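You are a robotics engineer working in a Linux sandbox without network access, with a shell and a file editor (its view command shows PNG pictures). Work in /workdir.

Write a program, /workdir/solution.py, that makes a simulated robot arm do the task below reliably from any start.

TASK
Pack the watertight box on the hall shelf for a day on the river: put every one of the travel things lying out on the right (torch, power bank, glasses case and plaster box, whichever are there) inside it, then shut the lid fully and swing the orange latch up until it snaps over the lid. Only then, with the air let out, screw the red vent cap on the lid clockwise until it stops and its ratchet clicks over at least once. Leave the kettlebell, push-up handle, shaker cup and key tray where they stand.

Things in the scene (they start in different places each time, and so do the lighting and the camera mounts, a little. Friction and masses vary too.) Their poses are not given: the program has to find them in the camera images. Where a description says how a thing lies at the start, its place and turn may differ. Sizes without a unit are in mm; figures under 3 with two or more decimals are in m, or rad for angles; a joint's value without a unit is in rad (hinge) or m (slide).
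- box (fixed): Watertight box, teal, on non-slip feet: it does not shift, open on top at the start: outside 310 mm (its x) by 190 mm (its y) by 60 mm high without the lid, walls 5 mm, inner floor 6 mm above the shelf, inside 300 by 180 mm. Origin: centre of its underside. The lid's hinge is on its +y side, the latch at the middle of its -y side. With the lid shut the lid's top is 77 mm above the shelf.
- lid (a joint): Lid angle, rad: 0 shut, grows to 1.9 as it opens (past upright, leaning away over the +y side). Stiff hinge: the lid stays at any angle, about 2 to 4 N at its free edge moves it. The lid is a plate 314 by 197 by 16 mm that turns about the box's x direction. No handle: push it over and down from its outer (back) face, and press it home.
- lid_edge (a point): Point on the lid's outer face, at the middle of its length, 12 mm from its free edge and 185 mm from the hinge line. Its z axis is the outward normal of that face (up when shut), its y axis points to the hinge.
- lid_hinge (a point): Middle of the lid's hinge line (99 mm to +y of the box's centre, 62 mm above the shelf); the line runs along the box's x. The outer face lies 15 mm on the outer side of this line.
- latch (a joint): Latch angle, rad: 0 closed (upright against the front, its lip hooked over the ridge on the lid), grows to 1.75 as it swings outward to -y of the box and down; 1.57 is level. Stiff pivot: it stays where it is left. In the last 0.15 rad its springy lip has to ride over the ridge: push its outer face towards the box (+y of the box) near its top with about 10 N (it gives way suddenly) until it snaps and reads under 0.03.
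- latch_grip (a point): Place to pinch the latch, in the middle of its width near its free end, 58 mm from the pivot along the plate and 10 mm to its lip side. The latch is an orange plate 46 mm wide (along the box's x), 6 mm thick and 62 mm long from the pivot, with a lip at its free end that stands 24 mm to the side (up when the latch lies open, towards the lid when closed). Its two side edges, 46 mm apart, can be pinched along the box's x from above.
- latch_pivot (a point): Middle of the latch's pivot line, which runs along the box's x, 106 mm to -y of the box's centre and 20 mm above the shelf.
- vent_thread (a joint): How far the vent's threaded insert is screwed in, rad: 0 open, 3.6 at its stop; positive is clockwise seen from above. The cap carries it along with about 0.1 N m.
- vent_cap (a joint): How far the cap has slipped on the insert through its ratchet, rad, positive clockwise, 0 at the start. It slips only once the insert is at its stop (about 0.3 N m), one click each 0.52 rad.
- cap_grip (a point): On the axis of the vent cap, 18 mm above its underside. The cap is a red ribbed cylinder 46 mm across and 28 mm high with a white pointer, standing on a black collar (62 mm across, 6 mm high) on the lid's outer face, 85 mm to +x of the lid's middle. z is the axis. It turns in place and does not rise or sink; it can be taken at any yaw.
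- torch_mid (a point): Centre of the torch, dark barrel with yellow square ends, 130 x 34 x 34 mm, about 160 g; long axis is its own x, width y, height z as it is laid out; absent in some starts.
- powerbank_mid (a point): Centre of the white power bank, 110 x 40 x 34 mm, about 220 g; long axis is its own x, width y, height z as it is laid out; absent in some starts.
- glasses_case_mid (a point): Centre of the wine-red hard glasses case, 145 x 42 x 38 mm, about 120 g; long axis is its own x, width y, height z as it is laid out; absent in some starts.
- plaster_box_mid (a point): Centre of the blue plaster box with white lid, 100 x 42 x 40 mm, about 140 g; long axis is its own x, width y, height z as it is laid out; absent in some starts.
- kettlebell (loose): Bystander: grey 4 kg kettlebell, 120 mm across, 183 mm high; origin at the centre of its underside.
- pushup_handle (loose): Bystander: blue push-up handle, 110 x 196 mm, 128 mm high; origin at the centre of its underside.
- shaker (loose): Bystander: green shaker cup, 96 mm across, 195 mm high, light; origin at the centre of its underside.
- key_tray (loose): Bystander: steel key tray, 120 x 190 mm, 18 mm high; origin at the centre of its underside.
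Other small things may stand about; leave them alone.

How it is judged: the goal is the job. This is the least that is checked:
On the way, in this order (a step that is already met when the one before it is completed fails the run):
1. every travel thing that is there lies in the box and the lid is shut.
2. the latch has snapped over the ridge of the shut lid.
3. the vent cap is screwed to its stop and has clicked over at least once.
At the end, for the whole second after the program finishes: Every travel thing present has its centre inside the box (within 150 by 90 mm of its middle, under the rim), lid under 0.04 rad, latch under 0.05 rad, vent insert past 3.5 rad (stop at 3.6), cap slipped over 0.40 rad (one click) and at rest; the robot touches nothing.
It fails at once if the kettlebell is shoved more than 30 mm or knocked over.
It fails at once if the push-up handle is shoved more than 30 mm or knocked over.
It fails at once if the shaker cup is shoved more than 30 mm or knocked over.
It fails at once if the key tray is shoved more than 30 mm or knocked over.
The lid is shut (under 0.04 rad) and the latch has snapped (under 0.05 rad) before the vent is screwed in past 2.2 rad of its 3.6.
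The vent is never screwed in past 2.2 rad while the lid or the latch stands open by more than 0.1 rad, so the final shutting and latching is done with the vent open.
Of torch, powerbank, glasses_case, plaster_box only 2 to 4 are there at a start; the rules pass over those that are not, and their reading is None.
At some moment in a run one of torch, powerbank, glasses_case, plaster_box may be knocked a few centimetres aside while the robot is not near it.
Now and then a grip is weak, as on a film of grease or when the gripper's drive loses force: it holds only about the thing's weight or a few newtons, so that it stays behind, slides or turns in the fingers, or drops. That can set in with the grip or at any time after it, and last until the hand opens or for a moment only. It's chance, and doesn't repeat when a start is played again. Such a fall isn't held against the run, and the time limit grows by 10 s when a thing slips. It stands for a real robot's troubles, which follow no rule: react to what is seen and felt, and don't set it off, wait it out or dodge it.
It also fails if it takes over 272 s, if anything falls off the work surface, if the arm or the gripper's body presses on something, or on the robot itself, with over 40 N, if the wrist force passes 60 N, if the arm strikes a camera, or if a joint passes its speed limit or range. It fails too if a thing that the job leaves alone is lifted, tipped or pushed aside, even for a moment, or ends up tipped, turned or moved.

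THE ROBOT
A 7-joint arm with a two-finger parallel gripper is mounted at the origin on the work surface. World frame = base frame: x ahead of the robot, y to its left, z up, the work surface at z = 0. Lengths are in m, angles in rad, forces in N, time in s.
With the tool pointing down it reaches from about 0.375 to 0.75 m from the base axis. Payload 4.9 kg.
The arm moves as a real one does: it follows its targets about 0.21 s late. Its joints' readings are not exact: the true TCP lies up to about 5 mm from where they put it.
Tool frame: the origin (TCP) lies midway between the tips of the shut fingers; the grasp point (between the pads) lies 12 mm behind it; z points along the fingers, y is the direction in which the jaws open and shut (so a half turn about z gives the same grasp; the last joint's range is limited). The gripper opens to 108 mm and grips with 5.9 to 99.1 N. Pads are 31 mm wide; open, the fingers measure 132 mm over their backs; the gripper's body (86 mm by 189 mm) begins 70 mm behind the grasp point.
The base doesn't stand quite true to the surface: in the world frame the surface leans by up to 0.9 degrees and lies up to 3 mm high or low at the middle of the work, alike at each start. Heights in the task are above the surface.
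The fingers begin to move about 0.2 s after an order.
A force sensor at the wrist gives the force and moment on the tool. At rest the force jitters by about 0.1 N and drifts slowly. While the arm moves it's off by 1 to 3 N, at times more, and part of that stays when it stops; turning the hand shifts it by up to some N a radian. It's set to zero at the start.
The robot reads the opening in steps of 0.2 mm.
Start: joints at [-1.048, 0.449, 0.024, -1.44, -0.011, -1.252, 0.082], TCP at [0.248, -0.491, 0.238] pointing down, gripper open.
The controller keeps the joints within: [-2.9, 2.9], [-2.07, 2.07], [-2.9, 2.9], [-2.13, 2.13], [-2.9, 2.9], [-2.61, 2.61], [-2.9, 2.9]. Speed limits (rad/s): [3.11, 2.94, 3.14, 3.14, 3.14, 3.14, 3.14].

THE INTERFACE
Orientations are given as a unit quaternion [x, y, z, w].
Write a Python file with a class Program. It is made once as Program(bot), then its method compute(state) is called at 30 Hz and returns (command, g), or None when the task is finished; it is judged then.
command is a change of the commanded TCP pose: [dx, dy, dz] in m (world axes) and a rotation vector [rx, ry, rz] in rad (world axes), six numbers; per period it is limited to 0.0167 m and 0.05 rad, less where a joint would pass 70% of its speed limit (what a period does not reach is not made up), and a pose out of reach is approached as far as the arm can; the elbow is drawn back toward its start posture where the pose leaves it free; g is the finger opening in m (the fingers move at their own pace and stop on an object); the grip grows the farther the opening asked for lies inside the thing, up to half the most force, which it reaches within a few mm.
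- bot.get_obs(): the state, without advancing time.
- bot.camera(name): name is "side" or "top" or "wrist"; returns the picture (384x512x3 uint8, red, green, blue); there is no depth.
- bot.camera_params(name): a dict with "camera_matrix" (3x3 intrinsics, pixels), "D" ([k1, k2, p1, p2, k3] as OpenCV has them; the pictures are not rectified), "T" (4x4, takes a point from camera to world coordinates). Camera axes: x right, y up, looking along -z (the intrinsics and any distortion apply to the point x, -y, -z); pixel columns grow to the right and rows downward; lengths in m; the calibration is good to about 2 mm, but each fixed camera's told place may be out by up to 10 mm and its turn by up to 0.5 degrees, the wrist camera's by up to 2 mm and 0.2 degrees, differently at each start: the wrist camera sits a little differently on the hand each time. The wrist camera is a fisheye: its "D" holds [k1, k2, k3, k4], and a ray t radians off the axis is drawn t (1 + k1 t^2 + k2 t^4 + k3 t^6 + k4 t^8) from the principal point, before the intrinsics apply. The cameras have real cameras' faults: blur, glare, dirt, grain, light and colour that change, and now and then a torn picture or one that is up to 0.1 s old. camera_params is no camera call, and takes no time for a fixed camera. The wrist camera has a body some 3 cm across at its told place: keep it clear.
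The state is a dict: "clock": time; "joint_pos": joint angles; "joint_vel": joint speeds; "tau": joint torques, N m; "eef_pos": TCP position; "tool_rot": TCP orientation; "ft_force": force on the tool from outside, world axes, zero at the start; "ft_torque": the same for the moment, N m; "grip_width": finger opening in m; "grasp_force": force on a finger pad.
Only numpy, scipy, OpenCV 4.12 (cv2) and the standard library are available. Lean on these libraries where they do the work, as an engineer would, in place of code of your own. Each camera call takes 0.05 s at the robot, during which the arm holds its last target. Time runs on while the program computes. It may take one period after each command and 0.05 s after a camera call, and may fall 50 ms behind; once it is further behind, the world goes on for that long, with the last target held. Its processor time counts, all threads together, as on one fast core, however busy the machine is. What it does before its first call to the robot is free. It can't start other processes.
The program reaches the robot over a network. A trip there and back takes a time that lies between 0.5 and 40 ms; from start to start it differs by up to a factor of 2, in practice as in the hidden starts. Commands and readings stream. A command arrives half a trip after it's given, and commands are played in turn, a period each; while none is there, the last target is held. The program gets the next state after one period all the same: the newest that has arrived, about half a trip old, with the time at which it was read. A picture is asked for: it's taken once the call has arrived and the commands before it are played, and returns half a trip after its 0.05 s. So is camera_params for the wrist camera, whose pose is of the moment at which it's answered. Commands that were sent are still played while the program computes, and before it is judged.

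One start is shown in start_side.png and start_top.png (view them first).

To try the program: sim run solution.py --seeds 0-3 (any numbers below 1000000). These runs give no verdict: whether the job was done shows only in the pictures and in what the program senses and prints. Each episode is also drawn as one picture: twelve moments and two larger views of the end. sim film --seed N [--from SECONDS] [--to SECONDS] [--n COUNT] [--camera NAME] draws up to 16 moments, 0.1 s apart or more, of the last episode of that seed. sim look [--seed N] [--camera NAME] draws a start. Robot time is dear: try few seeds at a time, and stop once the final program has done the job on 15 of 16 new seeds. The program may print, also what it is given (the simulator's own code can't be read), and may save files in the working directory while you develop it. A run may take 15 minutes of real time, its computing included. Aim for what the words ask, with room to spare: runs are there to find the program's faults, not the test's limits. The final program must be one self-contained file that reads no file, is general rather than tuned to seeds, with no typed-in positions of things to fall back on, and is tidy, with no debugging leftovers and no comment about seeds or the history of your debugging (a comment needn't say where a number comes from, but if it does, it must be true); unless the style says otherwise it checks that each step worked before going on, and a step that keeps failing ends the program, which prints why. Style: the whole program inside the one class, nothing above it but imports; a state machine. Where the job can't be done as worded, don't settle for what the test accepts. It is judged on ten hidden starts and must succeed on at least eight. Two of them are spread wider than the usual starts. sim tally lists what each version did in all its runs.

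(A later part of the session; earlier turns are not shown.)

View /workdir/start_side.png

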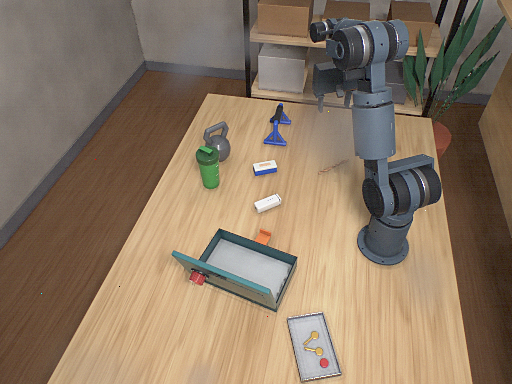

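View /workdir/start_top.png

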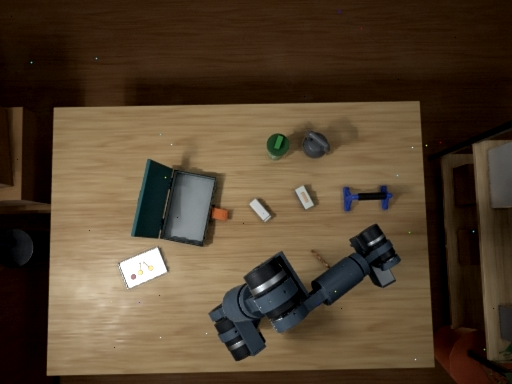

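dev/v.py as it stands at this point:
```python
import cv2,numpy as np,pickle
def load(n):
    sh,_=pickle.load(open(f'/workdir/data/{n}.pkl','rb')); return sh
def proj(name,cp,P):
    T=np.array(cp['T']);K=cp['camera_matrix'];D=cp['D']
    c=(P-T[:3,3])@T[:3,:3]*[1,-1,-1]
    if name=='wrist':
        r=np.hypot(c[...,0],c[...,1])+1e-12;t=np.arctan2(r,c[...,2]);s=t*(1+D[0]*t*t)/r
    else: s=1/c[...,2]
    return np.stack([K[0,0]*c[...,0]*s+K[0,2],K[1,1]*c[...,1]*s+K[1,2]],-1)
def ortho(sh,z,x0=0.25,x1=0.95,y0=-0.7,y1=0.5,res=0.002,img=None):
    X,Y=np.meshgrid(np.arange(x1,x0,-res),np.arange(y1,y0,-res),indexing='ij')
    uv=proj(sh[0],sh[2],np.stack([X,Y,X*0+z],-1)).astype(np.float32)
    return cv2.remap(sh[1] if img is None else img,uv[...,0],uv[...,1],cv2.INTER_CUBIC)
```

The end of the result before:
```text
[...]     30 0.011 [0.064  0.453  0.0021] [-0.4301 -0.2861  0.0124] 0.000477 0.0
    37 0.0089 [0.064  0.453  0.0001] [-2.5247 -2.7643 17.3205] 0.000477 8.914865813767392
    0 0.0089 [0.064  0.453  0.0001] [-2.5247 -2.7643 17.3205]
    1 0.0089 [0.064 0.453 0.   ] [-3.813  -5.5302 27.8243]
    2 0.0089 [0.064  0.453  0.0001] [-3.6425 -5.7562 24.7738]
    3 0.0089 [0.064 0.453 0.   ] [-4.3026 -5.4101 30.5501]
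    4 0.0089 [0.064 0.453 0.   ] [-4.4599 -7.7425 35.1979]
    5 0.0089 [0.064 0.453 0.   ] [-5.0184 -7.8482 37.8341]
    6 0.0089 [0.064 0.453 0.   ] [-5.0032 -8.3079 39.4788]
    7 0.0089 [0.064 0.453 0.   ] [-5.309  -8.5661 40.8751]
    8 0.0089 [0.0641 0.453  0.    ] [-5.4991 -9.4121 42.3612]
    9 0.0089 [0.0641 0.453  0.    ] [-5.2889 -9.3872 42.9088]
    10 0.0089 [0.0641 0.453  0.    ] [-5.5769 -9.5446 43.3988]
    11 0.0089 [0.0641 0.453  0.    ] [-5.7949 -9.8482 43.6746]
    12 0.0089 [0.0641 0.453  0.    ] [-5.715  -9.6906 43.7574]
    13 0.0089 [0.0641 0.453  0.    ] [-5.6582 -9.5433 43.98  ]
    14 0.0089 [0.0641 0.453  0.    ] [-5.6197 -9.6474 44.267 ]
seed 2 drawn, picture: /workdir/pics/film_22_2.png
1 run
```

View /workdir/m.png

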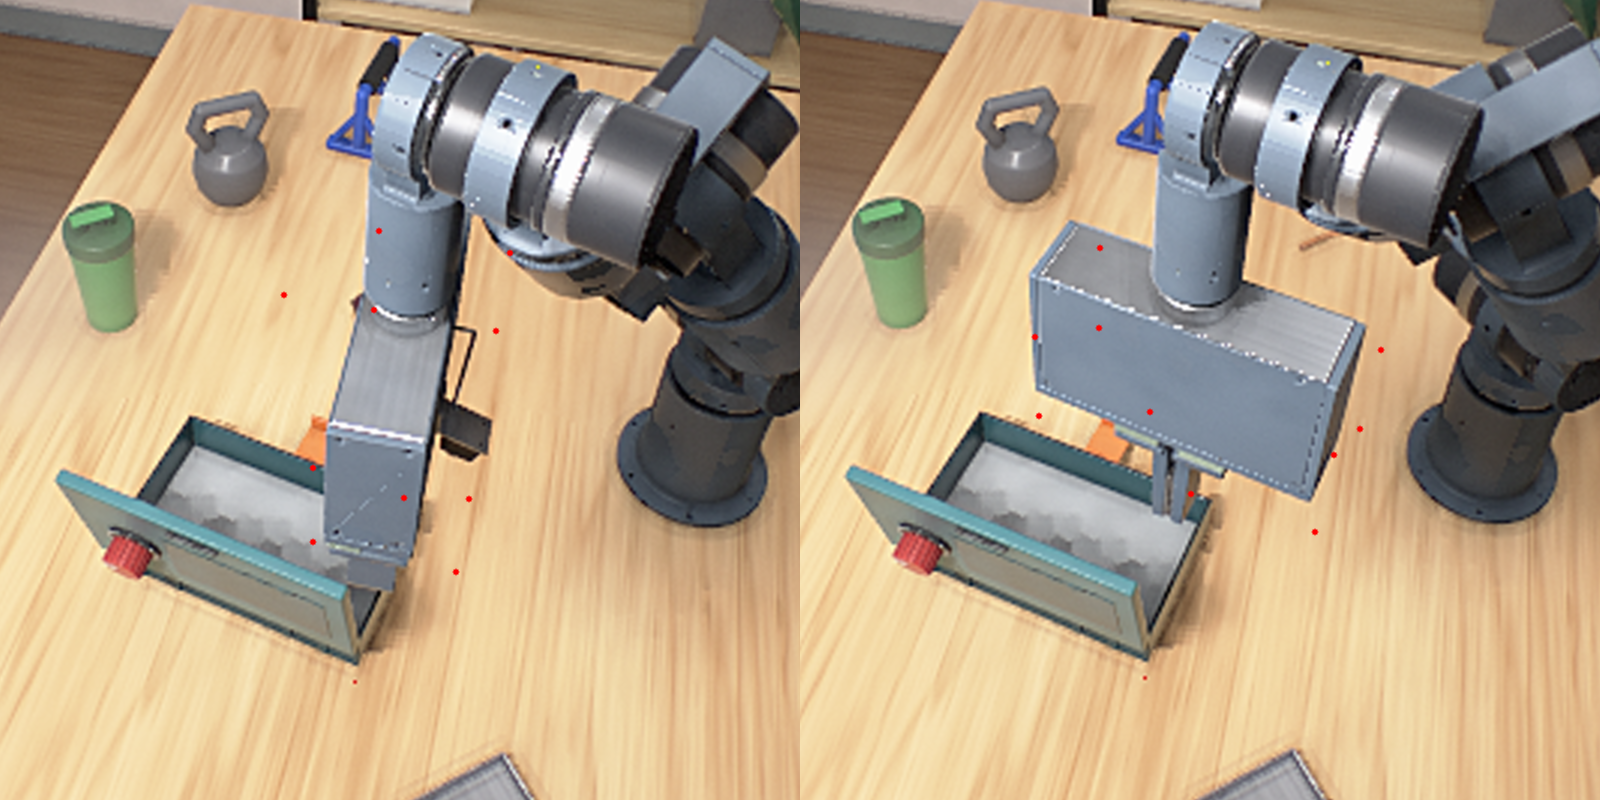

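```bash
cd /workdir; cat > dev/lag.py <<'E'
import numpy as np,pickle
_,log=pickle.load(open('data/b1.pkl','rb'))
from scipy.optimize import least_squares
from scipy import signal
t=np.array([l[0]['clock'] for l in log]);c=np.array([l[1] for l in log]);m=np.array([l[0]['eef_pos'] for l in log])
n=42;t=t[1:n];c=c[1:n];m=m[1:n]
tt=np.arange(0,t[-1],0.002)
def sim(x,u): return signal.lsim(([1],np.polymul([1/x[1]**2,2*x[2]/x[1],1],[x[3],1])),np.interp(tt-x[0],tt,u),tt)[1]
u=np.interp(tt,np.r_[t[0]-1/30,t],np.r_[0,c[:,2]-log[0][1][2]])
f=least_squares(lambda x:np.interp(t,tt,sim(x,u))-(m[:,2]-log[0][1][2]),[0.05,15,0.8,0.03]);print(f.x,abs(f.fun).max())
for v in (0.005,0.01,0.02,0.04):
  for back in (0,0.002,0.005,0.012):
    t0=0.8;u=np.where(tt<t0,v*tt,v*t0-np.clip((tt-t0)*30,0,1)*(back+0.21*v));y=sim(f.x,u);print(v,back,round((y.max()-np.interp(t0-0.03,tt,y))*1000,2))
E
python3 dev/lag.py
```

```text
[6.20001112e-02 1.50077505e+01 1.05453026e+00 5.68953836e-04] 0.0007747839054634831
0.005 0 0.6
0.005 0.002 0.54
0.005 0.005 0.52
0.005 0.012 0.5
0.01 0 1.2
0.01 0.002 1.12
0.01 0.005 1.07
0.01 0.012 1.03
0.02 0 2.4
0.02 0.002 2.3
0.02 0.005 2.21
0.02 0.012 2.12
0.04 0 4.8
0.04 0.002 4.68
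0.04 0.005 4.56
0.04 0.012 4.39
scipy/signal/_ltisys.py:1970: RuntimeWarning: overflow encountered in matmul
  xout[i] = xout[i-1] @ Ad + U[i-1] @ Bd0 + U[i] @ Bd1
scipy/signal/_ltisys.py:1972: RuntimeWarning: invalid value encountered in matmul
  yout = squeeze(xout @ C.T) + squeeze(U @ D.T)
```

```bash
cd /workdir; cat > dev/vision.py <<'E'
from types import SimpleNamespace

import cv2
import numpy as np
from scipy.optimize import minimize
from scipy.spatial.transform import Rotation


class Program:
    # Weights on log(R, G, B) that set a colour apart from what lies around it.
    COLOURS = {
        "pale": (-4.0, -3.0, 7.0),
        "dark": (-3.0, -4.0, 5.0),
        "wine": (-0.5, -6.0, 4.5),
        "yellow": (1.5, 3.5, -5.0),
        "orange": (6.0, -3.0, -3.0),
        "red": (4.0, -4.0, 0.0),
        "green": (-4.0, 5.0, -1.0),
        "blue": (-2.0, -1.0, 3.0),
        "teal": (-5.0, 0.0, 3.5),
    }

    # ---------------------------------------------------------------- shapes
    @staticmethod
    def block(x0, x1, y0, y1, z0, z1):
        """Points on the faces of a cuboid."""
        lo, hi = np.array([x0, y0, z0]), np.array([x1, y1, z1])
        axes = [np.linspace(a, b, int((b - a) / 0.011) + 2) for a, b in zip(lo, hi)]
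        points = np.stack(np.meshgrid(*axes), -1).reshape(-1, 3)
        return points[((points == lo) | (points == hi)).any(1)]

    @staticmethod
    def tube(start, end, radii):
        """Points on a round body whose radius runs through `radii` from start to end."""
        start, end = np.array(start, float), np.array(end, float)
        across = np.linalg.svd([end - start])[2][1:]
        turn = np.linspace(0, 2 * np.pi, 24, endpoint=False)
        ring = np.c_[np.cos(turn), np.sin(turn)] @ across
        share = np.linspace(0, 1, int(np.linalg.norm(end - start) / 0.01) + 2)
        radius = np.interp(share, np.linspace(0, 1, len(radii)), radii)
        return np.vstack([start + s * (end - start) + r * ring for s, r in zip(share, radius)])

    @staticmethod
    def hinged(points, y, z, angle):
        """Points turned about the line along x through (y, z)."""
        return Rotation.from_euler("x", angle).apply(points - (0, y, z)) + (0, y, z)

    def lid_shape(self, angle):
        return self.hinged(self.block(-0.157, 0.157, -0.098, 0.099, 0.061, 0.077), 0.099, 0.062, -angle)

    def latch_shape(self, angle):
        plate = self.block(-0.023, 0.023, -0.109, -0.103, 0.020, 0.082)
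        lip = self.block(-0.023, 0.023, -0.109, -0.082, 0.082, 0.087)
        return self.hinged(np.vstack([plate, lip]), -0.106, 0.020, angle)

    def make_models(self):
        block, tube = self.block, self.tube
        ball = 0.06 * np.sqrt(1 - np.linspace(-0.98, 0.98, 13) ** 2)
        return {
            "box": [("teal", block(-0.155, 0.155, -0.095, 0.095, 0, 0.060), 0.06),
                    ("orange", self.latch_shape(1.7), 0.02),
                    (None, np.vstack([self.lid_shape(a) for a in (1.55, 1.75, 1.95)]), 0.15)],
            "shaker": [("green", tube((0, 0, 0), (0, 0, 0.150), (0.037, 0.045)), 0.10),
                       ("green", tube((0, 0, 0.150), (0, 0, 0.175), (0.048, 0.048)), 0.17),
                       (None, tube((0, 0, 0.175), (0, 0, 0.195), (0.035, 0.035)), 0.19)],
            "handle": [("blue", block(-0.055, 0.055, y - 0.011, y + 0.011, 0, 0.018), 0.015) for y in (-0.086, 0.086)]
                      + [("blue", tube((0, y, 0.01), (0, y, 0.122), (0.012, 0.012)), 0.06) for y in (-0.086, 0.086)]
                      + [(None, np.vstack([tube((x, y, 0.015), (0, y, 0.065), (0.008, 0.008)) for x in (-0.045, 0.045)]), 0.04)
                         for y in (-0.086, 0.086)]
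                      + [("dark", tube((0, -0.062, 0.11), (0, 0.062, 0.11), (0.018, 0.018)), 0.11),
                         (None, tube((0, -0.098, 0.11), (0, 0.098, 0.11), (0.013, 0.013)), 0.11)],
            "kettlebell": [("dark", tube((0, 0, -0.003), (0, 0, 0.115), ball), 0.056),
                           ("dark", tube((-0.055, 0, 0.17), (0.055, 0, 0.17), (0.013, 0.013)), 0.17)]
                          + [(None, tube((0.035 * s, 0, 0.095), (0.053 * s, 0, 0.165), (0.014, 0.014)), 0.13) for s in (-1, 1)],
            "torch": [("dark", tube((-0.057, 0, 0.017), (0.031, 0, 0.017), (0.014, 0.014)), 0.02),
                      ("yellow", block(0.031, 0.065, -0.017, 0.017, 0, 0.034), 0.025),
                      ("yellow", block(-0.065, -0.057, -0.017, 0.017, 0, 0.034), 0.025)],
            "glasses case": [("wine", block(-0.0725, 0.0725, -0.021, 0.021, 0.003, 0.034), 0.025)],
            "power bank": [("pale", block(-0.055, 0.055, -0.020, 0.020, 0.002, 0.032), 0.025)],
            "plaster box": [("pale", block(-0.050, 0.050, -0.021, 0.021, 0, 0.040), 0.028)],
        }

    @staticmethod
    def placed(points, pose):
        """Points of a thing's frame in the world; pose is (x, y, z, yaw)."""
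        c, s = np.cos(pose[3]), np.sin(pose[3])
        return np.asarray(points) @ np.array([[c, s, 0], [-s, c, 0], [0, 0, 1]]) + pose[:3]

    @staticmethod
    def hand_boxes(opening):
        """The hand as cuboids (x0, x1, y0, y1, z0, z1) in the tool frame."""
        half = opening / 2
        return np.array([[-0.016, 0.016, half, half + 0.013, -0.082, 0],
                         [-0.016, 0.016, -half - 0.013, -half, -0.082, 0],
                         [-0.016, 0.016, -half - 0.04, half + 0.04, -0.082, -0.068],
                         [-0.066, 0.025, -0.095, 0.095, -0.19, -0.082]])

    # ---------------------------------------------------------------- vision
    @staticmethod
    def rays(view, points):
        return (points - view.T[:3, 3]) @ view.T[:3, :3] * (1, -1, -1)

    def project(self, view, points):
        rays = self.rays(view, points)
        flat = rays[:, :2] / np.maximum(rays[:, 2:], 1e-3)
        return cv2.fisheye.distortPoints(flat[None], view.K, view.D)[0].astype(np.float32)

    @staticmethod
    def sample(image, pixels):
        return cv2.remap(image, pixels, None, cv2.INTER_LINEAR)

    def rim(self, view, points):
        """The points that make the outline of a convex part, in order."""
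        rays = self.rays(view, points)
        flat = (rays[:, :2] / np.maximum(rays[:, 2:], 1e-3)).astype(np.float32)
        return cv2.convexHull(flat, returnPoints=False)[:, 0]

    def outline(self, view, points, pose, step):
        """Evenly spread points, in the thing's frame, around the outline of a convex part."""
        loop = points[self.rim(view, self.placed(points, pose))]
        loop = np.vstack([loop, loop[:1]])
        pixels = self.project(view, self.placed(loop, pose))
        length = np.r_[0, np.cumsum(np.linalg.norm(np.diff(pixels, axis=0), axis=1))]
        at = np.linspace(0, length[-1], max(8, int(length[-1] / step)), endpoint=False)
        return np.stack([np.interp(at, length, c) for c in loop.T], 1)

    def silhouette(self, view, parts, pose):
        mask = np.zeros(view.free.shape, np.uint8)
        for _, points, _ in parts:
            pixels = self.project(view, self.placed(self.outline(view, points, pose, 2), pose))
            cv2.fillPoly(mask, [np.round(pixels).astype(np.int32)], 1)
        return mask

    def hide(self, views, parts, pose, margin=4):
        """Take the pixels of a known thing out of the search."""
        for view in views:
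            mask = cv2.dilate(self.silhouette(view, parts, pose), np.ones((2 * margin + 1,) * 2))
            view.free = view.free * (1 - mask)

    def make_view(self, rgb, camera, state):
        view = SimpleNamespace(K=np.array(camera["camera_matrix"]), D=np.array(camera["D"], float), T=np.array(camera["T"]))
        view.log = np.log(cv2.GaussianBlur(rgb.astype(np.float32), (0, 0), 0.7) + 8)
        view.free = np.ones(rgb.shape[:2], np.float32)
        tool = Rotation.from_quat(state["tool_rot"])
        hand = [(None, tool.apply(self.block(*b[:4], max(b[4], -0.15), b[5])) + state["eef_pos"], 0) for b in self.hand_boxes(state["grip_width"])]
        self.hide([view], hand, np.zeros(4), 6)
        view.wood = np.median(view.log[view.free > 0], axis=0)
        return view

    def overhead(self, views, colour, grid, z):
        """How much each place of a level grid has the colour, over the views that see it."""
        points = np.c_[grid.reshape(-1, 2), np.full(grid[..., 0].size, z)]
        total, seen = 0, 0
        for view in views:
            pixels = self.project(view, points).reshape(grid.shape)
            free = self.sample(view.free, pixels)
            total = total + free * np.tanh((self.sample(view.log, pixels) - view.wood) @ np.float32(self.COLOURS[colour]) / 2)
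            seen = seen + free
        return total / np.maximum(seen, 1)

    def search(self, views, parts, region, yaws, count=1, cell=0.004):
        """The likeliest poses of a thing in the region (x0, x1, y0, y1)."""
        half = int(max(np.hypot(*p[:, :2].T).max() for _, p, _ in parts) / cell) + 4
        xs = np.arange(region[0] - half * cell, region[1] + half * cell, cell)
        ys = np.arange(region[2] - half * cell, region[3] + half * cell, cell)
        grid = np.stack(np.meshgrid(xs, ys), -1)
        keys = {(c, z) for c, _, z in parts if c}
        maps = {key: self.overhead(views, key[0], grid, key[1]) for key in keys}
        plans = [cv2.convexHull(p[:, :2].astype(np.float32))[:, 0] for _, p, _ in parts]
        scores = []
        for yaw in yaws:
            turn = np.array([[np.cos(yaw), np.sin(yaw)], [-np.sin(yaw), np.cos(yaw)]])
            masks = [cv2.fillConvexPoly(np.zeros((2 * half + 1,) * 2, np.uint8), np.round((plan @ turn / cell + half) * 16).astype(np.int32), 1, shift=4) for plan in plans]
            outside = 1 - np.max(masks, axis=0)
            score = 0
            for key in keys:
                inner = np.max([m for m, part in zip(masks, parts) if part[::2] == key], axis=0)
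                ring = cv2.dilate(inner, cv2.getStructuringElement(cv2.MORPH_ELLIPSE, (7, 7))) * outside
                kernel = inner / inner.sum() - ring / max(ring.sum(), 1)
                score = score + cv2.matchTemplate(maps[key], kernel.astype(np.float32), cv2.TM_CCORR) * np.sqrt(inner.sum())
            scores.append(score)
        best, turn = np.max(scores, axis=0), np.argmax(scores, axis=0)
        poses = []
        for _ in range(count):
            col, row = cv2.minMaxLoc(best)[3]
            poses.append(np.array([xs[col + half], ys[row + half], 0, yaws[turn[row, col]]]))
            cv2.circle(best, (col, row), int(0.035 / cell), -1e3, -1)
        return poses

    def edges(self, view, parts, pose):
        """Outline points of a thing that the view can see, their outward normals and colours."""
        found = []
        for i, (colour, points, _) in enumerate(parts):
            if colour is None:
                continue
            loop = self.outline(view, points, pose, 4)
            pixels = self.project(view, self.placed(loop, pose))
            along = np.roll(pixels, -1, 0) - np.roll(pixels, 1, 0)
            normal = along[:, ::-1] * np.float32([1, -1]) / (np.linalg.norm(along, axis=1, keepdims=True) + 1e-6)
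            free = view.free * (1 - self.silhouette(view, parts[:i] + parts[i + 1:], pose))
            keep = (self.sample(free, (pixels + 3 * normal)[None])[0] > 0.9) & (self.sample(view.free, (pixels - 3 * normal)[None])[0] > 0.9)
            found.append((loop[keep], normal[keep], np.tile(self.COLOURS[colour], (keep.sum(), 1))))
        return [np.vstack(column) for column in zip(*found)]

    def contrast(self, views, edges, pose, reach):
        """Mean step in colour across the outline, up to 1 for an outline that is there all round."""
        steps = [np.zeros(10)]
        for view, (points, normal, colour) in zip(views, edges):
            if len(points):
                pixels = self.project(view, self.placed(points, pose))
                inner, outer = self.sample(view.log, np.stack([pixels - reach * normal, pixels + reach * normal]))
                steps.append(np.tanh(((inner - outer) * colour).sum(1) * 0.7))
        return np.concatenate(steps).mean()

    def fit(self, views, parts, pose, reaches=(5, 2.5, 1.2)):
        """Slide and turn the outline onto the pictures; returns the pose and its contrast."""
        size = max(np.hypot(*p[:, :2].T).max() for _, p, _ in parts)
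        unit = np.array([[1, 0, 0, 0], [0, 1, 0, 0], [0, 0, 0, 1 / size]]) * 0.001
        for reach in reaches:
            edges = self.edges_in(views, parts, pose)
            simplex = np.vstack([np.zeros(3), np.eye(3) * reach])
            best = minimize(lambda d: -self.contrast(views, edges, pose + d @ unit, reach), np.zeros(3), method="Nelder-Mead",
                            options={"initial_simplex": simplex, "xatol": 0.15 * reach, "fatol": 1})
            pose = pose + best.x @ unit
        return pose, self.contrast(views, edges, pose, 2)

    def edges_in(self, views, parts, pose):
        return [self.edges(view, parts, pose) for view in views]
E
cat > dev/tv.py <<'E'
import sys,time;sys.path.insert(0,'dev')
from v import *
from vision import Program
cv2.setNumThreads(1)
np.set_printoptions(precision=3,suppress=True)
P=Program();M=P.make_models()
out=[]
for n in sys.argv[1:]:
    sh=[s for s in load(n) if s[0]=='wrist'];t=time.time()
    V=[P.make_view(s[1],s[2],s[3]) for s in sh];res=[]
    for name,reg,yaws in (('box',(0.3,0.8,-0.05,0.5),np.arange(-0.8,0.8,0.08)),('shaker',(0.4,0.95,-0.5,0.3),[0]),('handle',(0.25,0.85,-0.8,-0.2),np.arange(0,3.14,0.1)),('kettlebell',(0.4,0.95,-0.65,0.2),np.arange(0,3.14,0.2))):
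        p=P.search(V,M[name],reg,yaws,cell=0.005)[0];p2,sc=P.fit(V,M[name],p);res.append((name,p2));P.hide(V,M[name],p2)
        print(n,name,p,p2,round(sc,2),round(time.time()-t,2))
    b=res[0][1];V0=[P.make_view(s[1],s[2],s[3]) for s in sh]
    A=np.arange(1.3,2.05,0.03);sc=[P.contrast(V0,P.edges_in(V0,pp,b),b,2) for pp in ([('teal',P.lid_shape(a),0),(None,M['box'][0][1],0)] for a in A)];print('lid',A[np.argmax(sc)].round(2),max(sc).round(2))
    A=np.arange(0,1.9,0.05);sc=[P.contrast(V0,P.edges_in(V0,pp,b),b,2) for pp in ([('orange',P.latch_shape(a),0),(None,M['box'][0][1],0)] for a in A)];print('latch',A[np.argmax(sc)].round(2),max(sc).round(2))
    t=time.time()
    for name in ('torch','glasses case','power bank','plaster box'):
        o=[]
        for p in P.search(V,M[name],(0.25,0.85,-0.6,0.2),np.arange(0,6.28 if name=='torch' else 3.14,0.15),3):
            p2,sc=P.fit(V,M[name],p);o.append(f'{p2[[0,1,3]]} {sc:.2f}')
            if sc>0.45:res.append((name,p2))
        print('  ',name,*o,round(time.time()-t,2))
    ims=[]
    for s,v in zip(sh,V):
        im=cv2.resize(s[1][...,::-1],None,fx=1,fy=1).copy();im=(im*(255/im.max())*(0.6+0.4*v.free[...,None])).astype(np.uint8)
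        for name,p in res:
            for c,pts,_ in M[name]:
                if c: 
                  for u in P.project(v,P.placed(P.outline(v,pts,p,4),p)): cv2.circle(im,(int(round(u[0])),int(round(u[1]))),0,{'power bank':(255,0,0),'torch':(0,255,0),'glasses case':(255,255,0)}.get(name,(0,0,255)),-1)
        ims.append(im[:300])
    out.append(np.hstack(ims))
cv2.imwrite('m.png',np.vstack(out[:5]))
if len(out)>5:cv2.imwrite('m2.png',np.vstack(out[5:10]))
E
python3 dev/tv.py b0 b24 b35 b18 b22 b1 b4 b8 b13 b15 b20 b23 b26 b29
```

View /workdir/m.png

```text
b0 box [0.445 0.385 0.    0.16 ] [0.44  0.413 0.    0.097] 0.21 0.14
b0 shaker [ 0.735 -0.14   0.     0.   ] [ 0.735 -0.142  0.     0.399] 0.37 0.18
b0 handle [ 0.505 -0.525  0.     3.   ] [ 0.507 -0.528  0.     2.987] 0.69 0.3
b0 kettlebell [ 0.82 -0.37  0.    1.2 ] [ 0.826 -0.374  0.     1.23 ] 0.39 0.36
lid 1.78 0.2
latch 0.9 0.0
   torch [ 0.366 -0.384  5.384] 0.56 [ 0.349 -0.363  2.248] 0.45 [ 0.686 -0.347  5.492] 0.13 0.14
   glasses case [ 0.644 -0.317  2.351] 0.59 [ 0.644 -0.317  2.352] 0.59 [ 0.644 -0.317  2.351] 0.59 0.21
   power bank [ 0.653 -0.328  2.36 ] 0.26 [ 0.653 -0.328  2.364] 0.26 [0.399 0.174 0.19 ] 0.27 0.28
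   plaster box [ 0.658 -0.326  2.337] 0.18 [ 0.643 -0.311  2.342] 0.11 [0.404 0.176 0.195] 0.25 0.34
b24 box [ 0.53  0.11  0.   -0.16] [ 0.535  0.117  0.    -0.169] 0.34 0.14
b24 shaker [ 0.81  -0.115  0.     0.   ] [ 0.81  -0.117  0.     0.66 ] 0.27 0.18
b24 handle [ 0.5  -0.58  0.    2.9 ] [ 0.502 -0.579  0.     2.964] 0.71 0.3
b24 kettlebell [ 0.715 -0.37   0.     0.6  ] [ 0.719 -0.366  0.     0.588] 0.41 0.36
lid 1.6 0.22
latch 0.35 0.37
   torch [ 0.524 -0.323  3.067] 0.51 [ 0.552 -0.325  6.224] 0.40 [ 0.487 -0.115  1.232] 0.21 0.14
   glasses case [ 0.573 -0.311  0.339] 0.12 [ 0.506 -0.333 -0.062] 0.28 [ 0.38  -0.344  0.419] 0.18 0.21
   power bank [ 0.393 -0.336  0.381] 0.56 [ 0.462 -0.153  1.122] 0.53 [ 0.52  -0.569  1.757] 0.08 0.27
   plaster box [ 0.397 -0.335  0.378] 0.39 [ 0.461 -0.153  1.124] 0.62 [ 0.471 -0.133  1.15 ] 0.41 0.32
b35 box [0.455 0.225 0.    0.16 ] [0.431 0.249 0.    0.05 ] 0.27 0.13
b35 shaker [ 0.805 -0.1    0.     0.   ] [ 0.804 -0.097  0.     0.246] 0.57 0.18
b35 handle [ 0.51  -0.575  0.     0.2  ] [ 0.51  -0.579  0.     0.174] 0.7 0.3
b35 kettlebell [ 0.72  -0.305  0.     0.8  ] [ 0.718 -0.301  0.     0.586] 0.53 0.35
lid 1.33 0.15
latch 0.55 0.0
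   torch [0.405 0.011 6.075] 0.20 [0.58  0.03  0.305] 0.18 [0.496 0.013 3.238] 0.24 0.14
   glasses case [0.531 0.048 0.089] 0.23 [0.366 0.079 1.422] 0.09 [0.577 0.105 1.672] 0.31 0.21
   power bank [ 0.536 -0.16   1.527] 0.58 [ 0.578 -0.412  2.988] 0.59 [0.578 0.082 1.664] 0.39 0.27
   plaster box [ 0.536 -0.16   1.526] 0.55 [ 0.579 -0.412  2.987] 0.72 [0.576 0.098 1.687] 0.36 0.34
b18 box [ 0.51   0.125  0.    -0.16 ] [ 0.509  0.131  0.    -0.185] 0.76 0.14
b18 shaker [ 0.77  -0.105  0.     0.   ] [ 0.77  -0.107  0.     0.072] 0.46 0.18
b18 handle [ 0.55  -0.565  0.     2.8  ] [ 0.549 -0.566  0.     2.863] 0.76 0.3
b18 kettlebell [ 0.77  -0.305  0.     1.6  ] [ 0.779 -0.309  0.     1.355] 0.62 0.35
lid 1.87 0.75
latch 1.6 0.61
   torch [ 0.579 -0.332  3.913] 0.15 [ 0.611 -0.3    0.78 ] 0.15 [ 0.653 -0.303  6.332] 0.14 0.14
   glasses case [ 0.621 -0.306  0.427] 0.06 [ 0.664 -0.586  1.381] 0.12 [0.687 0.091 1.362] 0.10 0.21
   power bank [ 0.536 -0.251  0.181] 0.31 [ 0.669 -0.329  2.63 ] 0.21 [ 0.615 -0.321  0.292] 0.18 0.28
   plaster box [ 0.532 -0.255  0.169] 0.29 [ 0.661 -0.335  2.504] 0.20 [ 0.532 -0.255  0.167] 0.29 0.35
b22 box [ 0.5    0.125  0.    -0.   ] [0.488 0.131 0.    0.087] 0.7 0.14
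b22 shaker [ 0.78 -0.12  0.    0.  ] [ 0.778 -0.117  0.     0.543] 0.41 0.18
b22 handle [ 0.525 -0.555  0.     3.1  ] [ 0.525 -0.56   0.     3.103] 0.84 0.3
b22 kettlebell [ 0.685 -0.215  0.     2.6  ] [ 0.688 -0.212  0.     2.542] 0.5 0.35
lid 1.9 0.81
latch 1.85 0.63
   torch [ 0.392 -0.288  0.421] 0.66 [ 0.369 -0.298  3.572] 0.47 [ 0.485 -0.28   2.923] 0.19 0.14
   glasses case [ 0.347 -0.306  0.572] 0.28 [ 0.424 -0.293  0.081] 0.18 [ 0.365 -0.287 -0.35 ] 0.18 0.2
   power bank [ 0.426 -0.163  0.118] 0.70 [ 0.543 -0.252  0.426] 0.72 [ 0.426 -0.163  0.117] 0.70 0.26
   plaster box [ 0.428 -0.162  0.116] 0.63 [ 0.542 -0.252  0.418] 0.81 [ 0.428 -0.162  0.117] 0.62 0.32
b1 box [0.575 0.05  0.    0.08 ] [0.574 0.059 0.    0.085] 0.77 0.14
b1 shaker [ 0.76 -0.1   0.    0.  ] [ 0.763 -0.103  0.     0.145] 0.5 0.17
b1 handle [ 0.495 -0.575  0.     0.1  ] [ 0.496 -0.576  0.     0.091] 0.82 0.29
b1 kettlebell [ 0.7   -0.325  0.     2.6  ] [ 0.703 -0.327  0.     2.405] 0.69 0.35
lid 1.84 0.79
latch 1.55 0.63
   torch [ 0.461 -0.23   0.453] 0.21 [ 0.39  -0.271  6.18 ] 0.17 [ 0.642 -0.213  5.786] 0.15 0.14
   glasses case [ 0.419 -0.239  0.432] 0.67 [ 0.403 -0.247  0.432] 0.46 [ 0.419 -0.239  0.433] 0.68 0.21
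   power bank [ 0.489 -0.418 -0.076] 0.78 [ 0.434 -0.236  0.472] 0.56 [ 0.409 -0.248  0.465] 0.52 0.26
   plaster box [ 0.436 -0.234  0.459] 0.46 [ 0.492 -0.418  3.058] 0.65 [ 0.405 -0.25   0.454] 0.39 0.32
b4 box [ 0.52  0.12  0.   -0.16] [ 0.521  0.126  0.    -0.194] 0.79 0.13
b4 shaker [ 0.77 -0.08  0.    0.  ] [ 0.771 -0.08   0.     0.069] 0.63 0.17
b4 handle [ 0.53 -0.53  0.    0.2 ] [ 0.532 -0.531  0.     0.177] 0.79 0.29
b4 kettlebell [ 0.785 -0.28   0.     1.8  ] [ 0.789 -0.278  0.     2.168] 0.73 0.34
lid 1.87 0.85
latch 1.7 0.49
   torch [ 0.643 -0.146  1.042] 0.64 [ 0.632 -0.165  4.194] 0.49 [ 0.573 -0.236  0.77 ] 0.19 0.14
   glasses case [ 0.627 -0.191  1.035] 0.26 [ 0.663 -0.131  1.008] 0.31 [ 0.634 -0.117  1.538] 0.22 0.21
   power bank [ 0.356 -0.324  2.334] 0.66 [ 0.548 -0.227  0.458] 0.71 [ 0.356 -0.324  2.331] 0.66 0.26
   plaster box [ 0.357 -0.325  2.322] 0.59 [ 0.548 -0.226  0.468] 0.80 [ 0.63  -0.133  1.595] 0.18 0.32
b8 box [ 0.505  0.045  0.    -0.08 ] [ 0.492  0.055  0.    -0.02 ] 0.78 0.14
b8 shaker [ 0.77  -0.105  0.     0.   ] [ 0.771 -0.103  0.    -0.116] 0.51 0.18
b8 handle [ 0.49 -0.57  0.    2.9 ] [ 0.49  -0.573  0.     2.86 ] 0.73 0.29
b8 kettlebell [ 0.835 -0.315  0.     0.8  ] [ 0.845 -0.314  0.     1.009] 0.55 0.35
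lid 1.78 0.8
latch 1.7 0.45
   torch [ 0.703 -0.288  0.394] 0.15 [ 0.625 -0.29   0.672] 0.20 [ 0.682 -0.277  3.007] 0.16 0.14
   glasses case [ 0.653 -0.297  0.379] 0.79 [ 0.653 -0.297  0.379] 0.79 [ 0.653 -0.297  0.381] 0.79 0.22
   power bank [ 0.443 -0.203  1.591] 0.55 [ 0.556 -0.38   0.366] 0.63 [ 0.667 -0.295  0.312] 0.47 0.28
   plaster box [ 0.446 -0.205  1.557] 0.63 [ 0.557 -0.38   0.37 ] 0.47 [ 0.67  -0.296  0.384] 0.35 0.34
b13 box [ 0.515  0.17   0.    -0.08 ] [ 0.515  0.184  0.    -0.096] 0.7 0.13
b13 shaker [ 0.81  -0.085  0.     0.   ] [ 0.811 -0.085  0.    -0.312] 0.49 0.17
b13 handle [ 0.445 -0.555  0.     2.8  ] [ 0.446 -0.555  0.     2.858] 0.82 0.29
b13 kettlebell [ 0.74  -0.265  0.     0.8  ] [ 0.744 -0.264  0.     0.736] 0.66 0.34
lid 1.72 0.61
latch 1.8 0.57
   torch [ 0.685 -0.124  2.357] 0.68 [ 0.704 -0.142  5.496] 0.51 [ 0.39  -0.315  6.167] 0.19 0.13
   glasses case [ 0.707 -0.164  2.319] 0.33 [ 0.654 -0.131  2.95 ] 0.22 [ 0.686 -0.097  1.855] 0.22 0.2
   power bank [ 0.469 -0.384  2.938] 0.80 [ 0.36  -0.325 -0.071] 0.67 [ 0.714 -0.132  2.329] 0.29 0.26
   plaster box [ 0.472 -0.385  2.94 ] 0.63 [ 0.365 -0.325  3.072] 0.80 [ 0.472 -0.386  2.938] 0.63 0.32
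b15 box [ 0.58  0.08  0.   -0.16] [ 0.582  0.083  0.    -0.165] 0.76 0.13
b15 shaker [ 0.8  -0.12  0.    0.  ] [ 0.797 -0.12   0.     0.065] 0.38 0.17
b15 handle [ 0.535 -0.55   0.     0.   ] [ 0.534 -0.554  0.     0.022] 0.77 0.29
b15 kettlebell [ 0.765 -0.34   0.     1.6  ] [ 0.77  -0.345  0.     1.79 ] 0.48 0.34
lid 1.75 0.89
latch 1.45 0.53
   torch [ 0.541 -0.283  1.98 ] 0.14 [ 0.539 -0.36   2.206] 0.16 [ 0.555 -0.384  5.379] 0.17 0.13
   glasses case [ 0.55  -0.316  1.642] 0.69 [ 0.55  -0.316  1.64 ] 0.69 [ 0.55  -0.316  1.643] 0.69 0.2
   power bank [ 0.547 -0.182  1.901] 0.66 [ 0.55  -0.332  1.62 ] 0.48 [ 0.55  -0.332  1.618] 0.47 0.27
   plaster box [ 0.546 -0.179  1.903] 0.52 [ 0.55  -0.337  1.602] 0.38 [ 0.55  -0.336  1.6  ] 0.38 0.34
b20 box [ 0.565  0.135  0.    -0.16 ] [ 0.569  0.148  0.    -0.134] 0.86 0.13
b20 shaker [ 0.815 -0.105  0.     0.   ] [ 0.816 -0.102  0.     0.039] 0.64 0.17
b20 handle [ 0.465 -0.545  0.     3.1  ] [ 0.465 -0.548  0.     3.058] 0.82 0.28
b20 kettlebell [ 0.615 -0.445  0.     0.2  ] [ 0.612 -0.444  0.    -0.168] 0.68 0.34
lid 1.84 0.86
latch 1.55 0.69
   torch [ 0.603 -0.261  0.343] 0.19 [ 0.678 -0.29   6.183] 0.16 [ 0.587 -0.263  3.148] 0.17 0.14
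   glasses case [ 0.63  -0.275  3.013] 0.77 [ 0.63  -0.275  3.009] 0.77 [ 0.63  -0.275  3.013] 0.77 0.21
   power bank [ 0.476 -0.341  2.727] 0.81 [ 0.617 -0.273  3.004] 0.47 [ 0.643 -0.276  2.994] 0.48 0.27
   plaster box [ 0.479 -0.344  2.726] 0.64 [ 0.612 -0.269  3.027] 0.39 [ 0.646 -0.273  3.016] 0.39 0.34
b23 box [ 0.515  0.225  0.    -0.24 ] [ 0.513  0.232  0.    -0.177] 0.67 0.13
b23 shaker [ 0.77  -0.075  0.     0.   ] [ 0.774 -0.074  0.     0.026] 0.22 0.16
b23 handle [ 0.465 -0.6    0.     0.2  ] [ 0.465 -0.601  0.     0.163] 0.73 0.28
b23 kettlebell [ 0.735 -0.295  0.     0.8  ] [ 0.74  -0.294  0.     0.849] 0.24 0.33
lid 1.81 0.82
latch 1.25 0.4
   torch [ 0.522 -0.404  6.099] 0.60 [ 0.498 -0.399  2.969] 0.52 [ 0.451 -0.181  1.507] 0.24 0.14
   glasses case [ 0.456 -0.223  1.579] 0.73 [ 0.455 -0.21   1.588] 0.55 [ 0.456 -0.223  1.577] 0.73 0.22
   power bank [ 0.454 -0.238  1.566] 0.50 [ 0.454 -0.238  1.568] 0.49 [ 0.454 -0.238  1.57 ] 0.49 0.29
   plaster box [ 0.454 -0.212  1.547] 0.33 [ 0.453 -0.242  1.552] 0.38 [ 0.521 -0.421  2.861] 0.24 0.36
b26 box [ 0.475  0.13   0.    -0.16 ] [0.446 0.128 0.    0.095] 0.71 0.14
b26 shaker [ 0.9  -0.02  0.    0.  ] [ 0.9   -0.022  0.     0.031] 0.47 0.17
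b26 handle [ 0.555 -0.54   0.     0.1  ] [ 0.553 -0.542  0.     0.067] 0.76 0.29
b26 kettlebell [ 0.845 -0.19   0.     1.6  ] [ 0.856 -0.192  0.     1.611] 0.5 0.34
lid 1.84 0.74
latch 1.7 0.51
   torch [ 0.519 -0.27   3.503] 0.60 [ 0.542 -0.262  0.345] 0.41 [ 0.503 -0.296  4.25 ] 0.14 0.14
   glasses case [ 0.613 -0.054  0.117] 0.66 [ 0.613 -0.054  0.117] 0.66 [ 0.613 -0.054  0.118] 0.66 0.21
   power bank [ 0.647 -0.232  0.115] 0.63 [ 0.63  -0.052  0.13 ] 0.60 [ 0.6   -0.056  0.128] 0.49 0.28
   plaster box [ 0.648 -0.232  0.127] 0.51 [ 0.633 -0.051  0.144] 0.48 [ 0.522 -0.282  0.908] 0.22 0.34
b29 box [ 0.465  0.24   0.    -0.24 ] [ 0.454  0.252  0.    -0.102] 0.7 0.13
b29 shaker [ 0.81  -0.095  0.     0.   ] [ 0.807 -0.098  0.     0.409] 0.49 0.17
b29 handle [ 0.51  -0.565  0.     2.9  ] [ 0.509 -0.567  0.     2.946] 0.8 0.28
b29 kettlebell [ 0.745 -0.33   0.     1.4  ] [ 0.747 -0.331  0.     1.331] 0.6 0.33
lid 1.72 0.74
latch 1.4 0.54
   torch [0.529 0.134 6.04 ] 0.16 [0.505 0.13  3.115] 0.21 [ 0.344 -0.3    3.608] 0.19 0.12
   glasses case [ 0.349 -0.291  0.633] 0.21 [ 0.516  0.148 -0.254] 0.28 [ 0.553  0.139 -0.21 ] 0.13 0.18
   power bank [ 0.526 -0.353  0.79 ] 0.81 [ 0.358 -0.273  0.42 ] 0.60 [ 0.526 -0.353  0.788] 0.81 0.24
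   plaster box [ 0.527 -0.35   0.786] 0.70 [ 0.359 -0.275  0.437] 0.68 [ 0.528 -0.35   0.785] 0.70 0.3
```

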